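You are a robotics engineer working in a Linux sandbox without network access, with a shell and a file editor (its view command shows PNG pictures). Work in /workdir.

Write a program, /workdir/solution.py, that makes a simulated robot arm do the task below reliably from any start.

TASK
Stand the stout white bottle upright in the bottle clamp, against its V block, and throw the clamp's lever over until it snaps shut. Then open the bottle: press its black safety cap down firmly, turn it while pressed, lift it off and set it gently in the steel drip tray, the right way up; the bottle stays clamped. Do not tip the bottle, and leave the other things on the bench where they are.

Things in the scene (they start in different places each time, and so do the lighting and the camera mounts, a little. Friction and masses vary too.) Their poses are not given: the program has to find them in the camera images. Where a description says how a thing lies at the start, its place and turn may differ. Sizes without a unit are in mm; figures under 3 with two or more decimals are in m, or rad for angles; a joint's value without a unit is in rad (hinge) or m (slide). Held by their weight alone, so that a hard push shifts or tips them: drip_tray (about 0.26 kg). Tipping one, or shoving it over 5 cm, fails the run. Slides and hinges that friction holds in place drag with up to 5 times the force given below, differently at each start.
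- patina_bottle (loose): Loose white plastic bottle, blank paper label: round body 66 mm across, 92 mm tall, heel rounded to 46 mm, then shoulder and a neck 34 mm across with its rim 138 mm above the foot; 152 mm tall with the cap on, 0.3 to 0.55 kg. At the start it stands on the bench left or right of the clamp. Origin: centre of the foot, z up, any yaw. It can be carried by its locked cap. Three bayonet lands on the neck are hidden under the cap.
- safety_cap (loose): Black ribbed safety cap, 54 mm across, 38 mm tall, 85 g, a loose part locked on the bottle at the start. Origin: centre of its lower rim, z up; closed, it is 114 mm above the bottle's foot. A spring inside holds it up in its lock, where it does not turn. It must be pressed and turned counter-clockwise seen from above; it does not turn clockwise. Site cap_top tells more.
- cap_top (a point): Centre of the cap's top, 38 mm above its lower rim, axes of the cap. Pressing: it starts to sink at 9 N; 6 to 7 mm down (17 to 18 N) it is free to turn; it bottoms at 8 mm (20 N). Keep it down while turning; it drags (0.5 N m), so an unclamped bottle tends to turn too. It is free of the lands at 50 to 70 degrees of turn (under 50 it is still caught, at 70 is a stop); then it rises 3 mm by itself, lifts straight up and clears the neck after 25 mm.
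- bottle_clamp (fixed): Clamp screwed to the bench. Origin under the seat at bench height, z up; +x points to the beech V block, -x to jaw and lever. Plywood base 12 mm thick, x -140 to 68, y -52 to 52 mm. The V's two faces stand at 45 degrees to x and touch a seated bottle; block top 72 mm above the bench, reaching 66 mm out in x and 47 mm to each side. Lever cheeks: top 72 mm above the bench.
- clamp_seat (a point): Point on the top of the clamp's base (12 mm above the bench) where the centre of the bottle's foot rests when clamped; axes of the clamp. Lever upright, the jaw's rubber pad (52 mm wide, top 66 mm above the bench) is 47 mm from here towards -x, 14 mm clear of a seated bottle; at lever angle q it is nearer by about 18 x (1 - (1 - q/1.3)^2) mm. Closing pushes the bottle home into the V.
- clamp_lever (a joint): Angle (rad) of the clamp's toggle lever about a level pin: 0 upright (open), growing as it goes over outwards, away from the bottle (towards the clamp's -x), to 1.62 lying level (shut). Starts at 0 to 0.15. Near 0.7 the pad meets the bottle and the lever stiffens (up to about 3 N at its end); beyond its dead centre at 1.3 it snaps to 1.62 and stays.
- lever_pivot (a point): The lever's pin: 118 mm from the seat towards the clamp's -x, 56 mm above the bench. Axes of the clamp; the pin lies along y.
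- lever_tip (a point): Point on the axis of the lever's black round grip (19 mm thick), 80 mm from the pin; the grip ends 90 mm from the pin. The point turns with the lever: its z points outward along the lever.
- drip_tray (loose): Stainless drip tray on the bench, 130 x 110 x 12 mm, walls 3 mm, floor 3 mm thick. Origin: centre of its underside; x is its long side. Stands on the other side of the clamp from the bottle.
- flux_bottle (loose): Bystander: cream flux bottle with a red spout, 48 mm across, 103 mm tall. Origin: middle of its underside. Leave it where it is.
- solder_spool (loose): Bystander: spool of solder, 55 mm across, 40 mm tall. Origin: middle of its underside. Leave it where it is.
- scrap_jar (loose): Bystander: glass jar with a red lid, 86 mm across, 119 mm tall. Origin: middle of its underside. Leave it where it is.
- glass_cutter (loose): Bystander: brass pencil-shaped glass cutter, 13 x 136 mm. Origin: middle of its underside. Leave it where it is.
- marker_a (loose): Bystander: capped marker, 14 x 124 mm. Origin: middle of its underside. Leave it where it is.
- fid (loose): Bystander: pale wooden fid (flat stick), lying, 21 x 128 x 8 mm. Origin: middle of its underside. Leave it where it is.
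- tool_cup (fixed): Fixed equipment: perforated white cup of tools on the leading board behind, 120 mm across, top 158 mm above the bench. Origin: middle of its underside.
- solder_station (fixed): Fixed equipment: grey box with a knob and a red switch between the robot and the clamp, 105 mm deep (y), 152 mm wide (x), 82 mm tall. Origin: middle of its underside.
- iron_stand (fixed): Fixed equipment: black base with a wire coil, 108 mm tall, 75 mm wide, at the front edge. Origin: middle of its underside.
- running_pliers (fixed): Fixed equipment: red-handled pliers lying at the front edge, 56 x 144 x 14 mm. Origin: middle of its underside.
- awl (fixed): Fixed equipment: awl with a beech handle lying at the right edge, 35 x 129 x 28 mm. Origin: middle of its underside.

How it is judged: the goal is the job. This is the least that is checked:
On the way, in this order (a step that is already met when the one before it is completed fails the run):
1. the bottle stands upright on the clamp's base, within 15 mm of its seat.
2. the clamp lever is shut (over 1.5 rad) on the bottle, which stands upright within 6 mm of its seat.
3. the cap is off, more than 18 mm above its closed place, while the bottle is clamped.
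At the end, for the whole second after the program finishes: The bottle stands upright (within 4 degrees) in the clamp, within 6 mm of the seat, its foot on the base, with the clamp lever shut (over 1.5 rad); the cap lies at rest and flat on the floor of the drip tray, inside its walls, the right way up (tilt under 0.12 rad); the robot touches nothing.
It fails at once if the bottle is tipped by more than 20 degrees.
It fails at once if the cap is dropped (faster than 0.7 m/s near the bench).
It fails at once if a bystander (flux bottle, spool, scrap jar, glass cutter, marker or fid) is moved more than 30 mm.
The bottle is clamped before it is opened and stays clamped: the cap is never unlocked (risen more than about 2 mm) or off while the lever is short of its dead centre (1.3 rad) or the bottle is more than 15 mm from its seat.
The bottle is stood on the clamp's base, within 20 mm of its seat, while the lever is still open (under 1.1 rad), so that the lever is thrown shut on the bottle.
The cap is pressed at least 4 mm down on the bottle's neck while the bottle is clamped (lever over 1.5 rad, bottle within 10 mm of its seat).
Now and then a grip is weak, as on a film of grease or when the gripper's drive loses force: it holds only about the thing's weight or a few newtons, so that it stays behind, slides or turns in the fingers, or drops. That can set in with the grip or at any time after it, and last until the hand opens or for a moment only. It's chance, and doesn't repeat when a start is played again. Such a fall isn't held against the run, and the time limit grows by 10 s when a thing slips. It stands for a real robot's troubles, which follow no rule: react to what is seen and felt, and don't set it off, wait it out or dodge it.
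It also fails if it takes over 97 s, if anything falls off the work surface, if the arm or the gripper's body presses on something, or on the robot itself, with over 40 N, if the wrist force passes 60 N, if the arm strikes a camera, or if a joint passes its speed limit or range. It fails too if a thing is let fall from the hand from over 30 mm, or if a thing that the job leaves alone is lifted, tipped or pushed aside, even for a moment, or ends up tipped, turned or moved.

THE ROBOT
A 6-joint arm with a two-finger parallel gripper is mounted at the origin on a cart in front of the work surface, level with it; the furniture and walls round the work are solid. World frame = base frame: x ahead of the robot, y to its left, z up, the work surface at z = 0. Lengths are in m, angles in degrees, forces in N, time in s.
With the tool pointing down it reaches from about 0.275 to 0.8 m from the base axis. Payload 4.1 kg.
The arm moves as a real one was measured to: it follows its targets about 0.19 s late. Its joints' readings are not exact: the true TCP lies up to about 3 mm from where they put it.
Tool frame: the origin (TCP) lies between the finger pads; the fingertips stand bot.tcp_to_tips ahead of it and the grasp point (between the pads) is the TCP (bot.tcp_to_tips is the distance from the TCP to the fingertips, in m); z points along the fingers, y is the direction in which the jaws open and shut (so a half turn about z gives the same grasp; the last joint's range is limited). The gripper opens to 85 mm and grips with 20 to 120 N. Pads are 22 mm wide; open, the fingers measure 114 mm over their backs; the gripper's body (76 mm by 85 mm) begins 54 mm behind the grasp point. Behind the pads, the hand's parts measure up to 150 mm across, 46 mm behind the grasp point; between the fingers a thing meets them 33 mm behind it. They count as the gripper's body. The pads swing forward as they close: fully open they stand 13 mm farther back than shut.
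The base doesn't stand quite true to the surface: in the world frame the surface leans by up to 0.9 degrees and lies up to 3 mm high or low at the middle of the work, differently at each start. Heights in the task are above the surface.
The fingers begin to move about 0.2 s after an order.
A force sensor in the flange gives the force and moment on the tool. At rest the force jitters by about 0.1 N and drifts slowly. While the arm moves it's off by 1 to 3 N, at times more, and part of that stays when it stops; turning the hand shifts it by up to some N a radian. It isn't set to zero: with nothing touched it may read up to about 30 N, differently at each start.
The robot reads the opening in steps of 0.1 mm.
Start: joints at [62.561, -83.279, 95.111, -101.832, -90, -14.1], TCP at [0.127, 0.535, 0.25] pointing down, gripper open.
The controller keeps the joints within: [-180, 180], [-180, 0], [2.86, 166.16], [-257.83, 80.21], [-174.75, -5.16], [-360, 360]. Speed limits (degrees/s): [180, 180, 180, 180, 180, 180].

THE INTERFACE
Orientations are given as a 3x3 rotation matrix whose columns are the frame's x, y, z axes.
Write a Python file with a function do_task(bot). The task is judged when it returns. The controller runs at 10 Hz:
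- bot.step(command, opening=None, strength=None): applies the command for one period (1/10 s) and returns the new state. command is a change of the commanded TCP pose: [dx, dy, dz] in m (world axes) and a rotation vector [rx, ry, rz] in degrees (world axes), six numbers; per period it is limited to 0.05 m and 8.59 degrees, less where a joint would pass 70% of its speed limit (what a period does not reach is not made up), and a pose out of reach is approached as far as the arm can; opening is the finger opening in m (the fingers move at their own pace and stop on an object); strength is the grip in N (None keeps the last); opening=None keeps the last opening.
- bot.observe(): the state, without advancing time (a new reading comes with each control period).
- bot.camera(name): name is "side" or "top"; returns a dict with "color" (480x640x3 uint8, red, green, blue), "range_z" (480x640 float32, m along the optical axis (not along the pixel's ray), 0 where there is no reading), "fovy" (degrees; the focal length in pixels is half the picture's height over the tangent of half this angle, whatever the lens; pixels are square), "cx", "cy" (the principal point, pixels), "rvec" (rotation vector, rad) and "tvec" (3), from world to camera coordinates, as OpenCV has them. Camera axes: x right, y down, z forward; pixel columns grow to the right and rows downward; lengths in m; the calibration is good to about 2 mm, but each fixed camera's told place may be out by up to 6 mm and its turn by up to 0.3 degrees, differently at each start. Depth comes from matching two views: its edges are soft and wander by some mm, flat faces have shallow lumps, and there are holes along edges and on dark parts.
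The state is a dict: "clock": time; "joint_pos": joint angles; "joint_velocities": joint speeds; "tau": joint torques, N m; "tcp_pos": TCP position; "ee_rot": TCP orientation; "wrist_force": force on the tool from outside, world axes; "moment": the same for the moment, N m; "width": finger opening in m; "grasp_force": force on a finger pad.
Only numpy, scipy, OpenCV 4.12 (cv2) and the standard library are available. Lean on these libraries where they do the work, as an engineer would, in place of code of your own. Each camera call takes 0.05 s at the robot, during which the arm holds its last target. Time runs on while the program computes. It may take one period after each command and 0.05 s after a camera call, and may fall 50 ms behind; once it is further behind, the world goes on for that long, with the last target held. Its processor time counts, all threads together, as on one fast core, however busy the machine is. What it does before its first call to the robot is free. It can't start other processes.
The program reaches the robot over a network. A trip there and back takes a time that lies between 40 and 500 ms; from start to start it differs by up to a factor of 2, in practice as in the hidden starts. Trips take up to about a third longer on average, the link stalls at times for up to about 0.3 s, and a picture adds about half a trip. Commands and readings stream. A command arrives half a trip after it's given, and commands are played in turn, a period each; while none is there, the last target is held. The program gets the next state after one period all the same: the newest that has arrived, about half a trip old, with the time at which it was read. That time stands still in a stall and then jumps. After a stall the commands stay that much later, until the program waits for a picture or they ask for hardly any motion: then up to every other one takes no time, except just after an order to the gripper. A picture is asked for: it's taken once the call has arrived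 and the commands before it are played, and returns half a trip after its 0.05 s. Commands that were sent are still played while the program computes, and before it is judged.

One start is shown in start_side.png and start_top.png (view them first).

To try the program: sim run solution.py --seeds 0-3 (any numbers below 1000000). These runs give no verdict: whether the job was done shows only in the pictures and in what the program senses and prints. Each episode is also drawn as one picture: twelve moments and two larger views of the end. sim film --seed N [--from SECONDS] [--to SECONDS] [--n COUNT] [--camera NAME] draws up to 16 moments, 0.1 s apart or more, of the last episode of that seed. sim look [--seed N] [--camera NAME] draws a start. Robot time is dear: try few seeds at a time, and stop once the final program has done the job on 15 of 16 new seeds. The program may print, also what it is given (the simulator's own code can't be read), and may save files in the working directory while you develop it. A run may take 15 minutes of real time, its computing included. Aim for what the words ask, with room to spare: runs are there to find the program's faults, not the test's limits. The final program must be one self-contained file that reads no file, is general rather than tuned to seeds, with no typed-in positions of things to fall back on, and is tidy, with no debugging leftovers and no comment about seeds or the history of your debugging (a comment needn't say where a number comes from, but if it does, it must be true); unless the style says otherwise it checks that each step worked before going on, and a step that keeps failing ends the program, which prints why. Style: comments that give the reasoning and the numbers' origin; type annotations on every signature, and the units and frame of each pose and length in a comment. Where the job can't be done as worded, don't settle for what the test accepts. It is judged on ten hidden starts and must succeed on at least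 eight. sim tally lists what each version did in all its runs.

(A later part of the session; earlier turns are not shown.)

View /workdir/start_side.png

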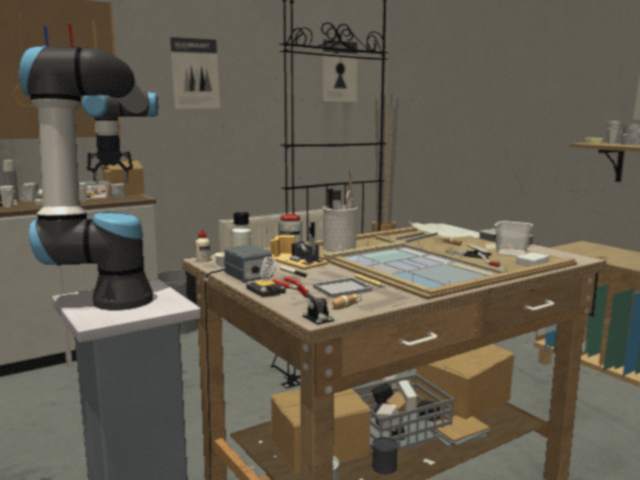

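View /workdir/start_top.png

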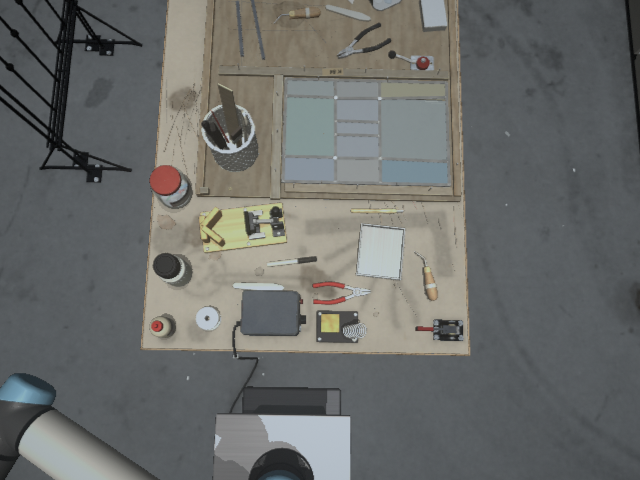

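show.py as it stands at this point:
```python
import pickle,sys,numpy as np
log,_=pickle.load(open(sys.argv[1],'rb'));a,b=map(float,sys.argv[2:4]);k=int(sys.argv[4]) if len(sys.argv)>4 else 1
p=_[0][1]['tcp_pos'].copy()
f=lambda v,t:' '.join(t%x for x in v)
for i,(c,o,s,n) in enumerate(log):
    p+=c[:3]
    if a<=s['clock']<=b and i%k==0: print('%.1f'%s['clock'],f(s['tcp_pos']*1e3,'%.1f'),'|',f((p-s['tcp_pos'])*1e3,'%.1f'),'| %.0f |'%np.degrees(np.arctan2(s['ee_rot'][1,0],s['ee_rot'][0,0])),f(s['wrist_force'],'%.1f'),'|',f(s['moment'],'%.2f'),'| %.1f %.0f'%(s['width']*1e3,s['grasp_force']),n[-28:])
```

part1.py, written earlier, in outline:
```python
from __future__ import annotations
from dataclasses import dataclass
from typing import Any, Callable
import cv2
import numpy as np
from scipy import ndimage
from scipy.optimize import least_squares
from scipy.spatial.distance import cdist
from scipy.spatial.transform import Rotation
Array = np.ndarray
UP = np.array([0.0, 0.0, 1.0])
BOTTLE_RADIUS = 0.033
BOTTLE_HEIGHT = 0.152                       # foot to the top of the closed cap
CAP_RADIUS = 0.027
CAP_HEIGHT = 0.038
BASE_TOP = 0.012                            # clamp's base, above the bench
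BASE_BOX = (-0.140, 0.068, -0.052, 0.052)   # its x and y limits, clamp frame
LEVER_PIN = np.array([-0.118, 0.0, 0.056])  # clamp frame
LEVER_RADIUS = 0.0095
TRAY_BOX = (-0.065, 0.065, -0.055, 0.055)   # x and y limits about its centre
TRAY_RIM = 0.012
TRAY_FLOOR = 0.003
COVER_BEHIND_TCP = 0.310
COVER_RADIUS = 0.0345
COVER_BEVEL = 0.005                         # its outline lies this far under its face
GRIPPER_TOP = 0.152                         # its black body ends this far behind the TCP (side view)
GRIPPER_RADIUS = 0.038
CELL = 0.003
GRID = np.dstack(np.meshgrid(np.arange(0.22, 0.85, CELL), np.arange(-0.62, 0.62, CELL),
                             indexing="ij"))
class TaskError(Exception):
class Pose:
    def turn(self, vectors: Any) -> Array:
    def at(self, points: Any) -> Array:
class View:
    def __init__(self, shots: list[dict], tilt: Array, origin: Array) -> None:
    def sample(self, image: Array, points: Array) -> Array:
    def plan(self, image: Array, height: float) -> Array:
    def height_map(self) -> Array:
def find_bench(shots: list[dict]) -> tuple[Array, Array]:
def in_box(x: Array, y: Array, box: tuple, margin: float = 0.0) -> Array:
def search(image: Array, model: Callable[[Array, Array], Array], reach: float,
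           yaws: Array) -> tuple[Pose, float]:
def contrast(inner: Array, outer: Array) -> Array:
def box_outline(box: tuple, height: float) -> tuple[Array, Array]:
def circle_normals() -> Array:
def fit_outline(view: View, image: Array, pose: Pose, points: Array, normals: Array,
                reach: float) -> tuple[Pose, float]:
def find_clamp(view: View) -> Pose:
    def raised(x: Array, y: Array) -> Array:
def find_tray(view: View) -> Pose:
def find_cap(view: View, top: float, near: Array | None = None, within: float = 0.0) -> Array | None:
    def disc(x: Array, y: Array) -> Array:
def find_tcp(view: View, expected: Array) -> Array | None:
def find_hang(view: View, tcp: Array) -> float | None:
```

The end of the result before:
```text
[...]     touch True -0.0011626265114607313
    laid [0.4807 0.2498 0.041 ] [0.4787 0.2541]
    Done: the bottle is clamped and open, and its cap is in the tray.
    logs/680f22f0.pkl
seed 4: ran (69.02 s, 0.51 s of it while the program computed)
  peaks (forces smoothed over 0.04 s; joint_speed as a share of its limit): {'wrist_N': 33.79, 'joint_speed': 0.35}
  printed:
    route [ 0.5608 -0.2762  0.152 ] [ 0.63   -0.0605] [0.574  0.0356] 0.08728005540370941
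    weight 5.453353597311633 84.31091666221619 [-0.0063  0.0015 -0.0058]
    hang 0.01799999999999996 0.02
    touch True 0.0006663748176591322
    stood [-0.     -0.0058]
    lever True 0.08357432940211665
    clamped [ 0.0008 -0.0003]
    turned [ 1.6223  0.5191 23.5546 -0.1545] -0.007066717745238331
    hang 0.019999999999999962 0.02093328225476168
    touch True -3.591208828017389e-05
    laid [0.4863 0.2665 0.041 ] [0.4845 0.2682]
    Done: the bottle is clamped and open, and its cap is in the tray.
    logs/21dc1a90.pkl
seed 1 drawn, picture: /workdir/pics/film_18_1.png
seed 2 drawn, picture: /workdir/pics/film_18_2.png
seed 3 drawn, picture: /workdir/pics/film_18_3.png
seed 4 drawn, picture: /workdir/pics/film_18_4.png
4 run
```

```bash
cd /workdir; cat > seg.py <<'E'
import pickle,sys,numpy as np,itertools
log,_=pickle.load(open(sys.argv[1],'rb'));f0=log[0][2]['wrist_force']
for n,g in itertools.groupby(log,key=lambda l:l[3].replace('/settle','').replace('/feel','').replace('travel/move','travel')):
    g=list(g);print('%.1f %.1f (settle %d) %.0f %s'%(g[0][2]['clock'],len(g)/10,sum('settle' in l[3] for l in g),max(np.linalg.norm(l[2]['wrist_force']-f0) for l in g),n[-36:]))
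E
python3 seg.py logs/21dc1a90.pkl; python3 seg.py logs/8758f4e0.pkl | awk '$5>12'; python3 seg.py logs/94ecf1f0.pkl | awk '$5>12'; python3 show.py logs/680f22f0.pkl 45 53 3
```

View /workdir/pics/film_18_2.png

```text
1.0 0.1 (settle 0) 0 __init__
1.1 4.3 (settle 7) 3 stand_bottle/carry_bottle/travel
5.6 1.1 (settle 4) 1 nd_bottle/carry_bottle/grip_cap/move
6.7 0.3 (settle 0) 1 nd_bottle/carry_bottle/grip_cap/tare
7.0 1.5 (settle 4) 2 nd_bottle/carry_bottle/grip_cap/move
8.5 0.7 (settle 0) 5 bottle/carry_bottle/grip_cap/fingers
9.2 1.0 (settle 3) 6 stand_bottle/carry_bottle/move
10.2 0.3 (settle 0) 5 stand_bottle/carry_bottle
10.5 4.2 (settle 5) 6 stand_bottle/carry_bottle/move
15.0 2.8 (settle 7) 5 nd_bottle/carry_bottle/set_down/move
17.8 2.0 (settle 0) 4 tle/carry_bottle/set_down/touch_down
19.8 0.6 (settle 0) 3 bottle/carry_bottle/set_down/fingers
20.4 2.7 (settle 5) 2 stand_bottle/look_at/travel
23.5 2.5 (settle 5) 2 shut_lever/travel
26.0 1.5 (settle 5) 2 shut_lever/move
27.5 0.3 (settle 0) 2 shut_lever/tare
27.8 3.3 (settle 4) 6 shut_lever/move
31.1 3.0 (settle 0) 9 shut_lever/touch_down
34.1 3.5 (settle 7) 3 shut_lever/look_at/travel
38.0 2.3 (settle 5) 2 take_cap_off/travel
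40.2 0.3 (settle 0) 1 take_cap_off/tare
40.7 2.0 (settle 6) 3 take_cap_off/grip_cap/move
42.8 0.3 (settle 0) 3 take_cap_off/grip_cap/tare
43.0 1.5 (settle 4) 4 take_cap_off/grip_cap/move
44.5 0.7 (settle 0) 21 take_cap_off/grip_cap/fingers
45.2 6.0 (settle 0) 34 take_cap_off/press_and_turn
51.2 3.0 (settle 0) 23 take_cap_off/ease_off
54.2 1.6 (settle 3) 3 take_cap_off/move
55.9 1.8 (settle 5) 3 lay_cap_in_tray/move
58.0 3.5 (settle 8) 2 lay_cap_in_tray/set_down/move
61.5 2.3 (settle 0) 7 lay_cap_in_tray/set_down/touch_down
63.8 0.6 (settle 0) 1 lay_cap_in_tray/set_down/fingers
64.4 3.0 (settle 5) 2 lay_cap_in_tray/look_at/travel
44.1 6.1 (settle 0) 33 take_cap_off/press_and_turn
50.2 3.0 (settle 0) 24 take_cap_off/ease_off
46.1 0.8 (settle 0) 22 take_cap_off/grip_cap/fingers
46.9 5.6 (settle 0) 27 take_cap_off/press_and_turn
52.5 3.0 (settle 0) 25 take_cap_off/ease_off
45.0 566.4 41.2 142.7 | -0.2 -1.0 -0.6 | 17 | 2.8 8.0 9.1 | 2.57 0.57 0.03 | 52.7 82 ake_cap_off/grip_cap/fingers
45.3 565.9 41.1 142.0 | 0.2 -0.7 -0.6 | 17 | 3.3 6.4 0.8 | 2.04 0.54 0.06 | 54.8 4 take_cap_off/press_and_turn
45.6 565.9 41.2 141.1 | 0.2 -0.6 -0.9 | 17 | 3.0 5.6 0.9 | 1.78 0.49 0.05 | 54.9 4 take_cap_off/press_and_turn
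45.9 565.9 41.3 139.9 | 0.1 -0.5 -0.9 | 17 | 3.4 4.6 0.7 | 1.52 0.40 0.04 | 54.9 4 take_cap_off/press_and_turn
46.2 565.8 41.4 138.7 | 0.1 -0.4 -1.0 | 17 | 3.6 3.6 0.8 | 1.31 0.35 0.04 | 54.8 4 take_cap_off/press_and_turn
46.5 565.8 41.5 137.5 | 0.1 -0.4 -1.0 | 17 | 4.3 2.7 0.8 | 1.10 0.28 0.03 | 54.8 4 take_cap_off/press_and_turn
46.8 565.8 41.6 136.3 | 0.1 -0.3 -1.0 | 17 | 4.3 2.0 0.7 | 0.95 0.24 0.03 | 54.8 4 take_cap_off/press_and_turn
47.1 565.8 41.6 135.2 | 0.1 -0.3 -1.0 | 17 | 4.5 1.8 0.9 | 0.82 0.19 0.03 | 54.8 4 take_cap_off/press_and_turn
47.4 565.8 41.7 134.0 | 0.1 -0.2 -1.0 | 17 | 4.2 1.3 0.9 | 0.77 0.18 0.03 | 54.8 4 take_cap_off/press_and_turn
47.7 565.8 41.7 132.8 | 0.1 -0.2 -1.0 | 17 | 4.6 0.9 1.1 | 0.69 0.16 0.03 | 54.8 4 take_cap_off/press_and_turn
48.0 565.8 41.8 131.6 | 0.1 -0.2 -1.0 | 17 | 4.8 1.0 0.9 | 0.67 0.14 0.03 | 54.7 4 take_cap_off/press_and_turn
48.3 565.8 41.8 130.4 | 0.1 -0.2 -1.0 | 17 | 5.0 0.9 0.8 | 0.60 0.11 0.02 | 54.7 4 take_cap_off/press_and_turn
48.6 565.8 41.8 129.2 | 0.1 -0.2 -0.3 | 17 | 4.6 1.5 1.2 | 0.60 0.12 0.03 | 54.7 4 take_cap_off/fingers
48.9 565.8 41.6 129.0 | -0.0 0.0 -0.0 | 17 | 5.2 -0.5 0.9 | 0.00 -0.06 0.00 | 82.1 0 take_cap_off/fingers
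49.2 565.8 41.6 128.9 | 0.0 -0.0 -0.0 | 17 | 5.3 -0.8 0.9 | 0.00 -0.07 -0.01 | 85.0 0 take_cap_off/travel
49.5 565.8 41.6 130.5 | -0.1 -0.0 13.7 | 18 | 5.1 -0.5 0.1 | 0.00 -0.05 -0.02 | 85.0 0 take_cap_off/travel/move
49.8 565.6 41.6 148.2 | -0.4 0.0 31.7 | 27 | 5.4 -0.7 -0.8 | 0.01 -0.05 -0.03 | 85.0 0 take_cap_off/travel/move
50.1 565.3 41.6 183.2 | -0.6 -0.1 31.9 | 44 | 4.7 -1.0 -0.8 | 0.01 -0.06 -0.03 | 85.0 0 take_cap_off/travel/move
50.4 565.0 41.4 214.2 | -0.1 -0.6 7.3 | 63 | 5.0 -0.9 0.3 | 0.01 -0.05 -0.03 | 85.0 0 take_cap_off/travel/move
50.7 565.0 40.7 219.6 | 0.1 -0.4 -3.5 | 76 | 4.9 0.3 -0.0 | 0.01 -0.05 -0.03 | 85.0 0 e_cap_off/travel/move/settle
51.0 565.2 40.3 216.3 | 0.0 -0.0 -0.2 | 80 | 4.4 0.0 -0.0 | 0.01 -0.05 -0.03 | 85.0 0 e_cap_off/travel/move/settle
51.3 565.2 40.3 216.1 | 0.0 -0.0 0.0 | 80 | 5.0 0.2 0.7 | 0.02 -0.06 -0.04 | 85.0 0 take_cap_off/tare/feel
51.8 565.2 40.3 216.1 | 0.0 -0.0 -0.6 | 80 | 4.8 0.0 0.6 | 0.02 -0.06 -0.04 | 85.0 0 take_cap_off/grip_cap/move
52.1 565.2 40.3 214.4 | 0.1 0.0 -4.6 | 77 | 5.6 0.2 0.9 | 0.02 -0.06 -0.04 | 85.0 0 take_cap_off/grip_cap/move
52.4 565.4 40.3 207.7 | 0.1 0.0 -7.4 | 63 | 4.0 -0.6 0.7 | 0.02 -0.05 -0.04 | 85.0 0 take_cap_off/grip_cap/move
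52.7 565.6 40.3 198.5 | 0.1 0.0 -7.6 | 45 | 4.9 0.1 1.0 | 0.01 -0.06 -0.03 | 85.0 0 take_cap_off/grip_cap/move
53.0 565.7 40.3 189.6 | 0.1 0.0 -4.4 | 27 | 5.6 -0.9 1.1 | 0.00 -0.06 -0.03 | 85.0 0 take_cap_off/grip_cap/move
```

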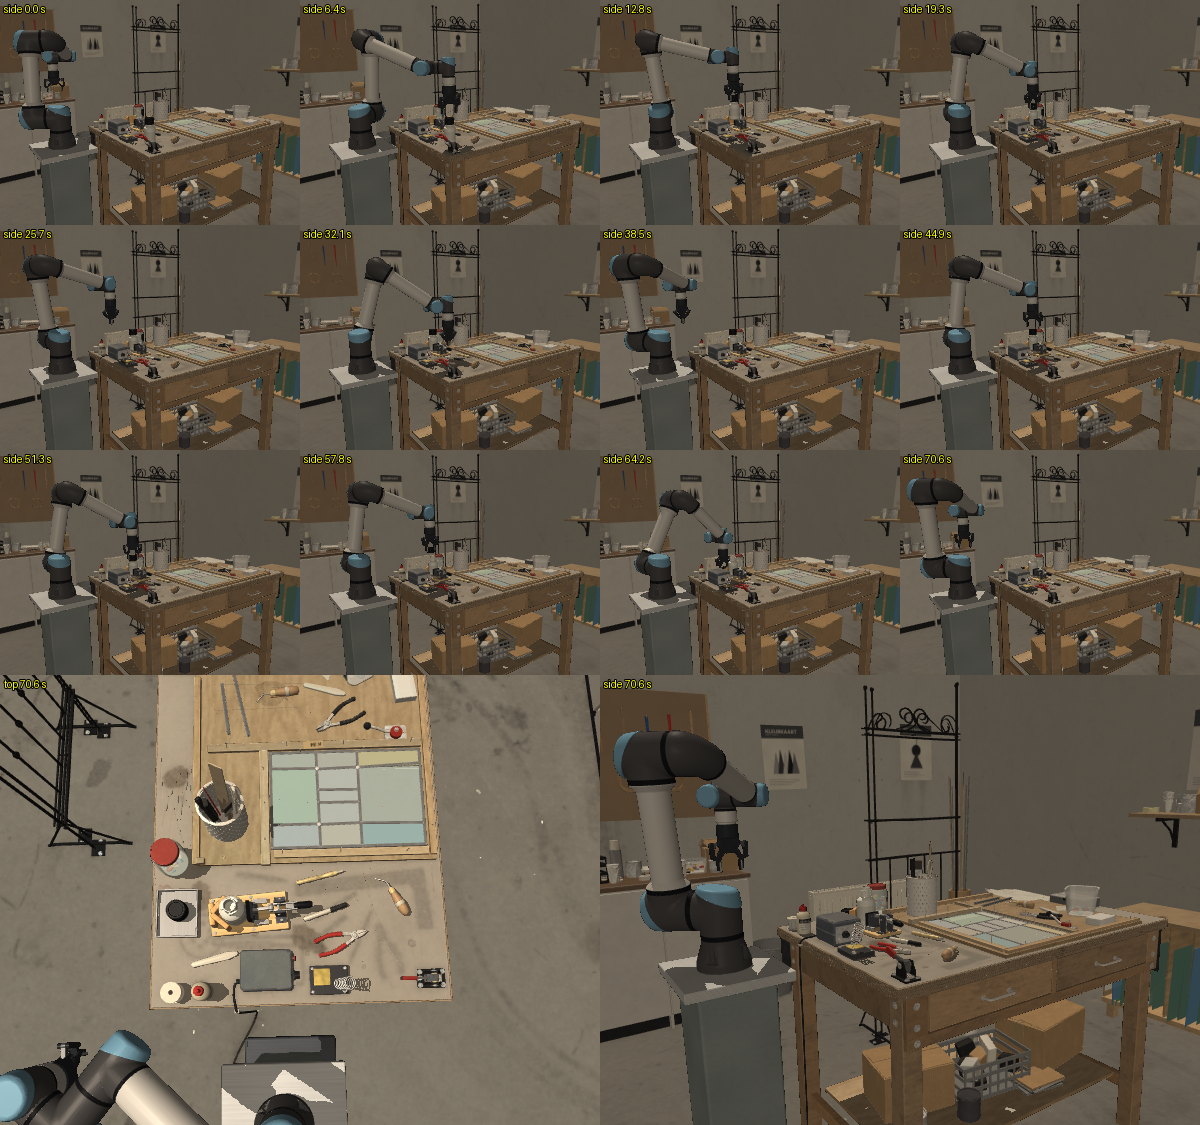

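```bash
cd /workdir; python3 show.py logs/94ecf1f0.pkl 46 56.5 3 | cut -c1-110; echo; python3 show.py logs/21dc1a90.pkl 44.5 49 2| cut -c1-110
cat > t2.py <<'E'
from part1 import *
import pickle,sys
rows=[]
for f in sys.argv[1:]:
    log,pics=pickle.load(open(f,'rb'));b=find_bench([p[2] for p in pics[:3]]);v=View([p[2] for p in pics[:3]],*b);c=find_clamp(v);ims=[];last=-9
    for n,s,p in pics[3:]:
        if n=='top' and abs(np.hypot(*s['tcp_pos'][:2])-.46)<.015 and s['clock']>last+2:
            last=s['clock'];v=View([p],*b);X,Y=np.meshgrid(np.arange(-.21,.07,.0005),np.arange(.07,-.07,-.0005))
            im=np.uint8(v.sample(v.color,c.at(np.dstack([X,Y,X*0+.164]))))[...,::-1].copy();im[abs(np.hypot(X,Y)-.027)<.0003]=(0,0,255);ims.append(im)
    rows.append(np.hstack(ims[:3]))
cv2.imwrite('pics/a.png',np.vstack(rows))
E
python3 t2.py logs/{8758f4e0,94ecf1f0,680f22f0,21dc1a90}.pkl
```

View /workdir/pics/a.png

```text
46.1 543.2 116.1 147.3 | 0.0 0.0 -0.0 | 32 | -1.0 -4.7 -14.7 | 0.23 0.09 -0.06 | 85.0 0 ake_cap_off/grip_cap/f
46.4 543.3 116.1 147.3 | -0.0 -0.0 0.0 | 32 | -1.0 -4.5 -14.6 | 0.23 0.07 -0.05 | 81.5 0 ake_cap_off/grip_cap/
46.7 543.0 117.1 147.6 | 0.3 -0.9 -0.3 | 32 | -8.5 3.3 -6.6 | 2.50 2.04 -0.06 | 52.8 82 ake_cap_off/grip_cap/f
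47.0 543.0 117.1 147.6 | 0.1 -0.7 -1.1 | 32 | -8.5 3.5 -6.6 | 2.50 2.04 -0.05 | 52.8 82 take_cap_off/press_and
47.3 543.0 117.1 147.3 | -0.2 -0.5 -2.0 | 32 | -10.1 1.9 -0.7 | 2.21 2.48 -0.03 | 52.8 82 take_cap_off/press_a
47.6 542.9 117.2 146.3 | -0.4 -0.4 -2.3 | 32 | -9.9 0.5 0.9 | 1.84 2.35 0.01 | 52.8 82 take_cap_off/press_and_
47.9 542.7 117.4 145.3 | -0.5 -0.4 -2.4 | 32 | -8.7 0.1 2.1 | 1.65 2.16 0.04 | 52.8 83 take_cap_off/press_and_
48.2 542.5 117.5 144.1 | -0.5 -0.4 -2.5 | 32 | -7.6 -0.1 2.2 | 1.62 1.97 0.10 | 52.8 82 take_cap_off/press_and
48.5 542.4 117.7 143.1 | -0.6 -0.3 -2.6 | 32 | -7.5 -0.7 4.2 | 1.53 2.00 0.10 | 52.8 82 take_cap_off/press_and
48.8 542.2 117.8 142.0 | -0.6 -0.3 -2.7 | 32 | -7.8 -0.3 5.4 | 1.54 2.05 0.11 | 52.8 83 take_cap_off/press_and
49.1 542.1 118.0 140.9 | -0.7 -0.3 -2.1 | 32 | -7.8 -0.8 6.4 | 1.47 1.99 0.10 | 52.8 83 take_cap_off/press_and
49.4 542.1 118.1 140.6 | -0.9 -0.3 -1.8 | 32 | -8.5 -1.5 10.9 | 1.34 2.26 0.12 | 52.8 83 take_cap_off/press_an
49.7 541.9 118.2 140.6 | -1.0 -0.3 -1.7 | 32 | -7.8 -0.7 10.0 | 1.48 2.08 0.11 | 52.8 83 take_cap_off/press_an
50.0 541.8 118.4 140.6 | -1.0 -0.3 -1.7 | 36 | -4.7 -0.3 7.5 | 1.58 1.12 -0.18 | 52.8 83 take_cap_off/press_an
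50.3 541.6 118.4 140.6 | -1.0 -0.3 -1.7 | 43 | -2.9 -0.3 5.8 | 1.37 0.75 -0.19 | 52.8 83 take_cap_off/press_an
50.6 541.6 118.5 140.5 | -1.0 -0.2 -1.8 | 50 | -1.7 -0.7 5.7 | 1.27 0.59 -0.23 | 52.8 83 take_cap_off/press_an
50.9 541.4 118.8 140.5 | -0.9 -0.4 -1.8 | 58 | -3.7 1.1 7.7 | 1.65 1.26 -0.30 | 52.8 83 take_cap_off/press_and
51.2 541.3 119.0 140.5 | -0.9 -0.3 -1.8 | 66 | -6.0 1.3 9.4 | 1.53 1.86 -0.29 | 52.8 84 take_cap_off/press_and
51.5 541.2 119.0 140.5 | -1.0 -0.3 -1.8 | 73 | -5.0 -0.5 10.1 | 1.25 1.70 -0.24 | 52.8 84 take_cap_off/press_a
51.8 541.1 119.2 140.5 | -1.0 -0.3 -1.7 | 81 | -4.8 0.7 8.6 | 1.32 1.51 -0.30 | 52.8 83 take_cap_off/press_and
52.1 540.8 119.3 140.5 | -0.8 -0.3 -1.7 | 88 | -5.5 0.5 10.1 | 1.18 2.18 -0.31 | 52.8 84 take_cap_off/press_an
52.4 540.6 119.4 140.5 | -0.8 -0.2 -1.6 | 94 | -7.7 -0.6 9.3 | 0.89 2.41 -0.25 | 52.8 84 take_cap_off/press_an
52.7 540.4 119.4 140.5 | -0.9 -0.2 -0.1 | 94 | -5.2 -0.6 6.0 | 0.84 1.78 -0.25 | 52.8 83 take_cap_off/ease_off
53.0 540.2 119.5 141.4 | -0.8 -0.2 0.5 | 95 | -2.6 -1.2 1.4 | 0.72 0.99 -0.18 | 52.8 83 take_cap_off/ease_off
53.3 540.0 119.5 142.8 | -0.7 -0.2 0.6 | 95 | -1.8 -1.0 -1.1 | 0.71 0.76 -0.17 | 52.8 83 take_cap_off/ease_off
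53.6 540.0 119.5 144.2 | -0.6 -0.2 0.7 | 95 | -1.3 -0.8 -3.2 | 0.69 0.62 -0.15 | 52.8 83 take_cap_off/ease_off
53.9 539.9 119.6 145.6 | -0.6 -0.1 0.8 | 95 | -0.3 -1.0 -4.2 | 0.59 0.44 -0.13 | 52.8 82 take_cap_off/ease_off
54.2 539.8 119.6 147.0 | -0.5 -0.1 0.9 | 95 | -0.4 -1.4 -5.6 | 0.51 0.33 -0.14 | 52.8 82 take_cap_off/ease_off
54.5 539.7 119.7 148.4 | -0.4 -0.1 1.0 | 95 | 0.1 -1.9 -7.5 | 0.47 0.26 -0.14 | 52.8 82 take_cap_off/ease_off
54.8 539.7 119.7 149.7 | -0.3 -0.1 1.2 | 95 | -0.0 -2.2 -9.3 | 0.41 0.13 -0.11 | 52.8 82 take_cap_off/ease_off
55.1 539.6 119.7 151.1 | -0.2 -0.1 1.3 | 95 | -0.2 -2.4 -10.7 | 0.42 0.16 -0.11 | 52.8 83 take_cap_off/ease_of
55.4 539.4 119.6 152.2 | 0.0 -0.0 1.7 | 95 | -0.6 -3.6 -16.0 | 0.03 0.25 -0.05 | 52.8 84 take_cap_off/ease_off
55.7 539.3 119.6 153.6 | 0.0 -0.1 5.6 | 95 | -0.5 -3.2 -16.4 | 0.04 0.22 -0.05 | 52.8 84 take_cap_off/move
56.0 539.3 119.5 158.1 | 0.0 -0.2 13.6 | 95 | -0.8 -3.4 -16.1 | 0.05 0.24 -0.05 | 52.8 84 take_cap_off/move
56.3 539.3 119.4 169.5 | -0.0 -0.2 15.5 | 95 | -0.8 -3.3 -16.7 | 0.02 0.24 -0.04 | 52.8 84 take_cap_off/move

44.6 581.7 39.9 146.3 | 0.0 -0.0 -0.0 | 20 | -12.3 2.1 -3.1 | 0.11 0.33 -0.14 | 85.0 0 ake_cap_off/grip_cap/fi
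44.9 581.7 39.9 146.3 | -0.0 0.0 -0.0 | 20 | -12.6 2.2 -3.1 | 0.11 0.34 -0.13 | 70.5 0 ake_cap_off/grip_cap/fi
45.0 581.9 40.8 146.9 | -0.2 -0.9 -0.6 | 20 | -14.0 10.4 4.0 | 2.45 0.76 -0.20 | 53.2 82 ake_cap_off/grip_cap/
45.2 581.9 40.8 146.9 | -0.2 -0.8 -1.0 | 20 | -13.9 10.1 3.6 | 2.42 0.75 -0.19 | 53.2 82 take_cap_off/press_an
45.5 581.9 40.9 146.7 | -0.3 -0.7 -1.6 | 20 | -14.4 10.1 6.7 | 2.38 0.98 -0.19 | 53.2 82 take_cap_off/press_an
45.6 582.0 40.9 146.3 | -0.5 -0.6 -2.0 | 20 | -15.4 9.7 9.8 | 2.27 1.22 -0.17 | 53.2 83 take_cap_off/press_and
45.9 582.0 41.0 145.6 | -0.5 -0.5 -2.1 | 20 | -15.6 8.2 10.8 | 2.02 1.21 -0.16 | 53.2 83 take_cap_off/press_an
46.0 581.9 41.1 144.9 | -0.6 -0.5 -2.2 | 20 | -15.7 7.8 11.5 | 1.85 1.17 -0.15 | 53.2 83 take_cap_off/press_an
46.2 581.9 41.2 144.2 | -0.6 -0.4 -2.3 | 20 | -15.6 7.2 11.6 | 1.72 1.12 -0.12 | 53.2 83 take_cap_off/press_an
46.5 581.8 41.3 143.4 | -0.7 -0.3 -2.3 | 20 | -14.9 6.6 11.4 | 1.54 0.98 -0.10 | 53.2 83 take_cap_off/press_an
46.6 581.8 41.3 142.7 | -0.7 -0.3 -2.4 | 20 | -14.9 6.3 12.6 | 1.45 1.01 -0.08 | 53.2 83 take_cap_off/press_an
46.9 581.8 41.4 142.0 | -0.8 -0.3 -2.5 | 20 | -14.7 6.1 13.9 | 1.39 1.02 -0.09 | 53.2 83 take_cap_off/press_an
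47.0 581.8 41.5 141.3 | -0.8 -0.2 -2.6 | 20 | -14.8 5.4 14.5 | 1.29 1.02 -0.08 | 53.2 83 take_cap_off/press_an
47.2 581.7 41.5 140.6 | -0.9 -0.2 -2.7 | 20 | -15.0 4.7 15.3 | 1.22 1.03 -0.08 | 53.2 83 take_cap_off/press_an
47.5 581.7 41.6 139.9 | -0.9 -0.2 -2.8 | 20 | -15.0 4.7 16.5 | 1.20 1.06 -0.08 | 53.2 83 take_cap_off/press_an
47.6 581.8 41.6 139.3 | -1.1 -0.1 -3.0 | 20 | -16.8 4.3 21.9 | 1.16 1.48 -0.07 | 53.2 84 take_cap_off/press_an
47.8 581.9 41.6 139.2 | -1.3 -0.1 -2.8 | 20 | -19.5 4.2 28.9 | 1.16 2.17 -0.09 | 53.2 84 take_cap_off/press_an
48.0 581.8 41.7 139.1 | -1.4 -0.1 -2.5 | 20 | -18.8 4.4 29.6 | 1.12 2.04 -0.09 | 53.2 84 take_cap_off/press_an
48.2 581.7 41.7 139.2 | -1.5 -0.1 -2.4 | 20 | -16.8 3.8 26.7 | 1.04 1.53 -0.10 | 53.2 84 take_cap_off/press_an
48.5 581.6 41.8 139.2 | -1.4 -0.0 -2.3 | 20 | -13.5 4.3 23.5 | 1.05 0.90 -0.20 | 53.2 84 take_cap_off/press_an
48.6 581.5 41.8 139.2 | -1.4 0.0 -2.3 | 23 | -11.7 4.0 21.4 | 0.84 0.28 -0.33 | 53.2 84 take_cap_off/press_and
48.9 581.5 41.8 139.2 | -1.4 0.1 -2.2 | 28 | -10.0 2.7 20.6 | 0.68 0.08 -0.33 | 53.2 83 take_cap_off/press_and
```

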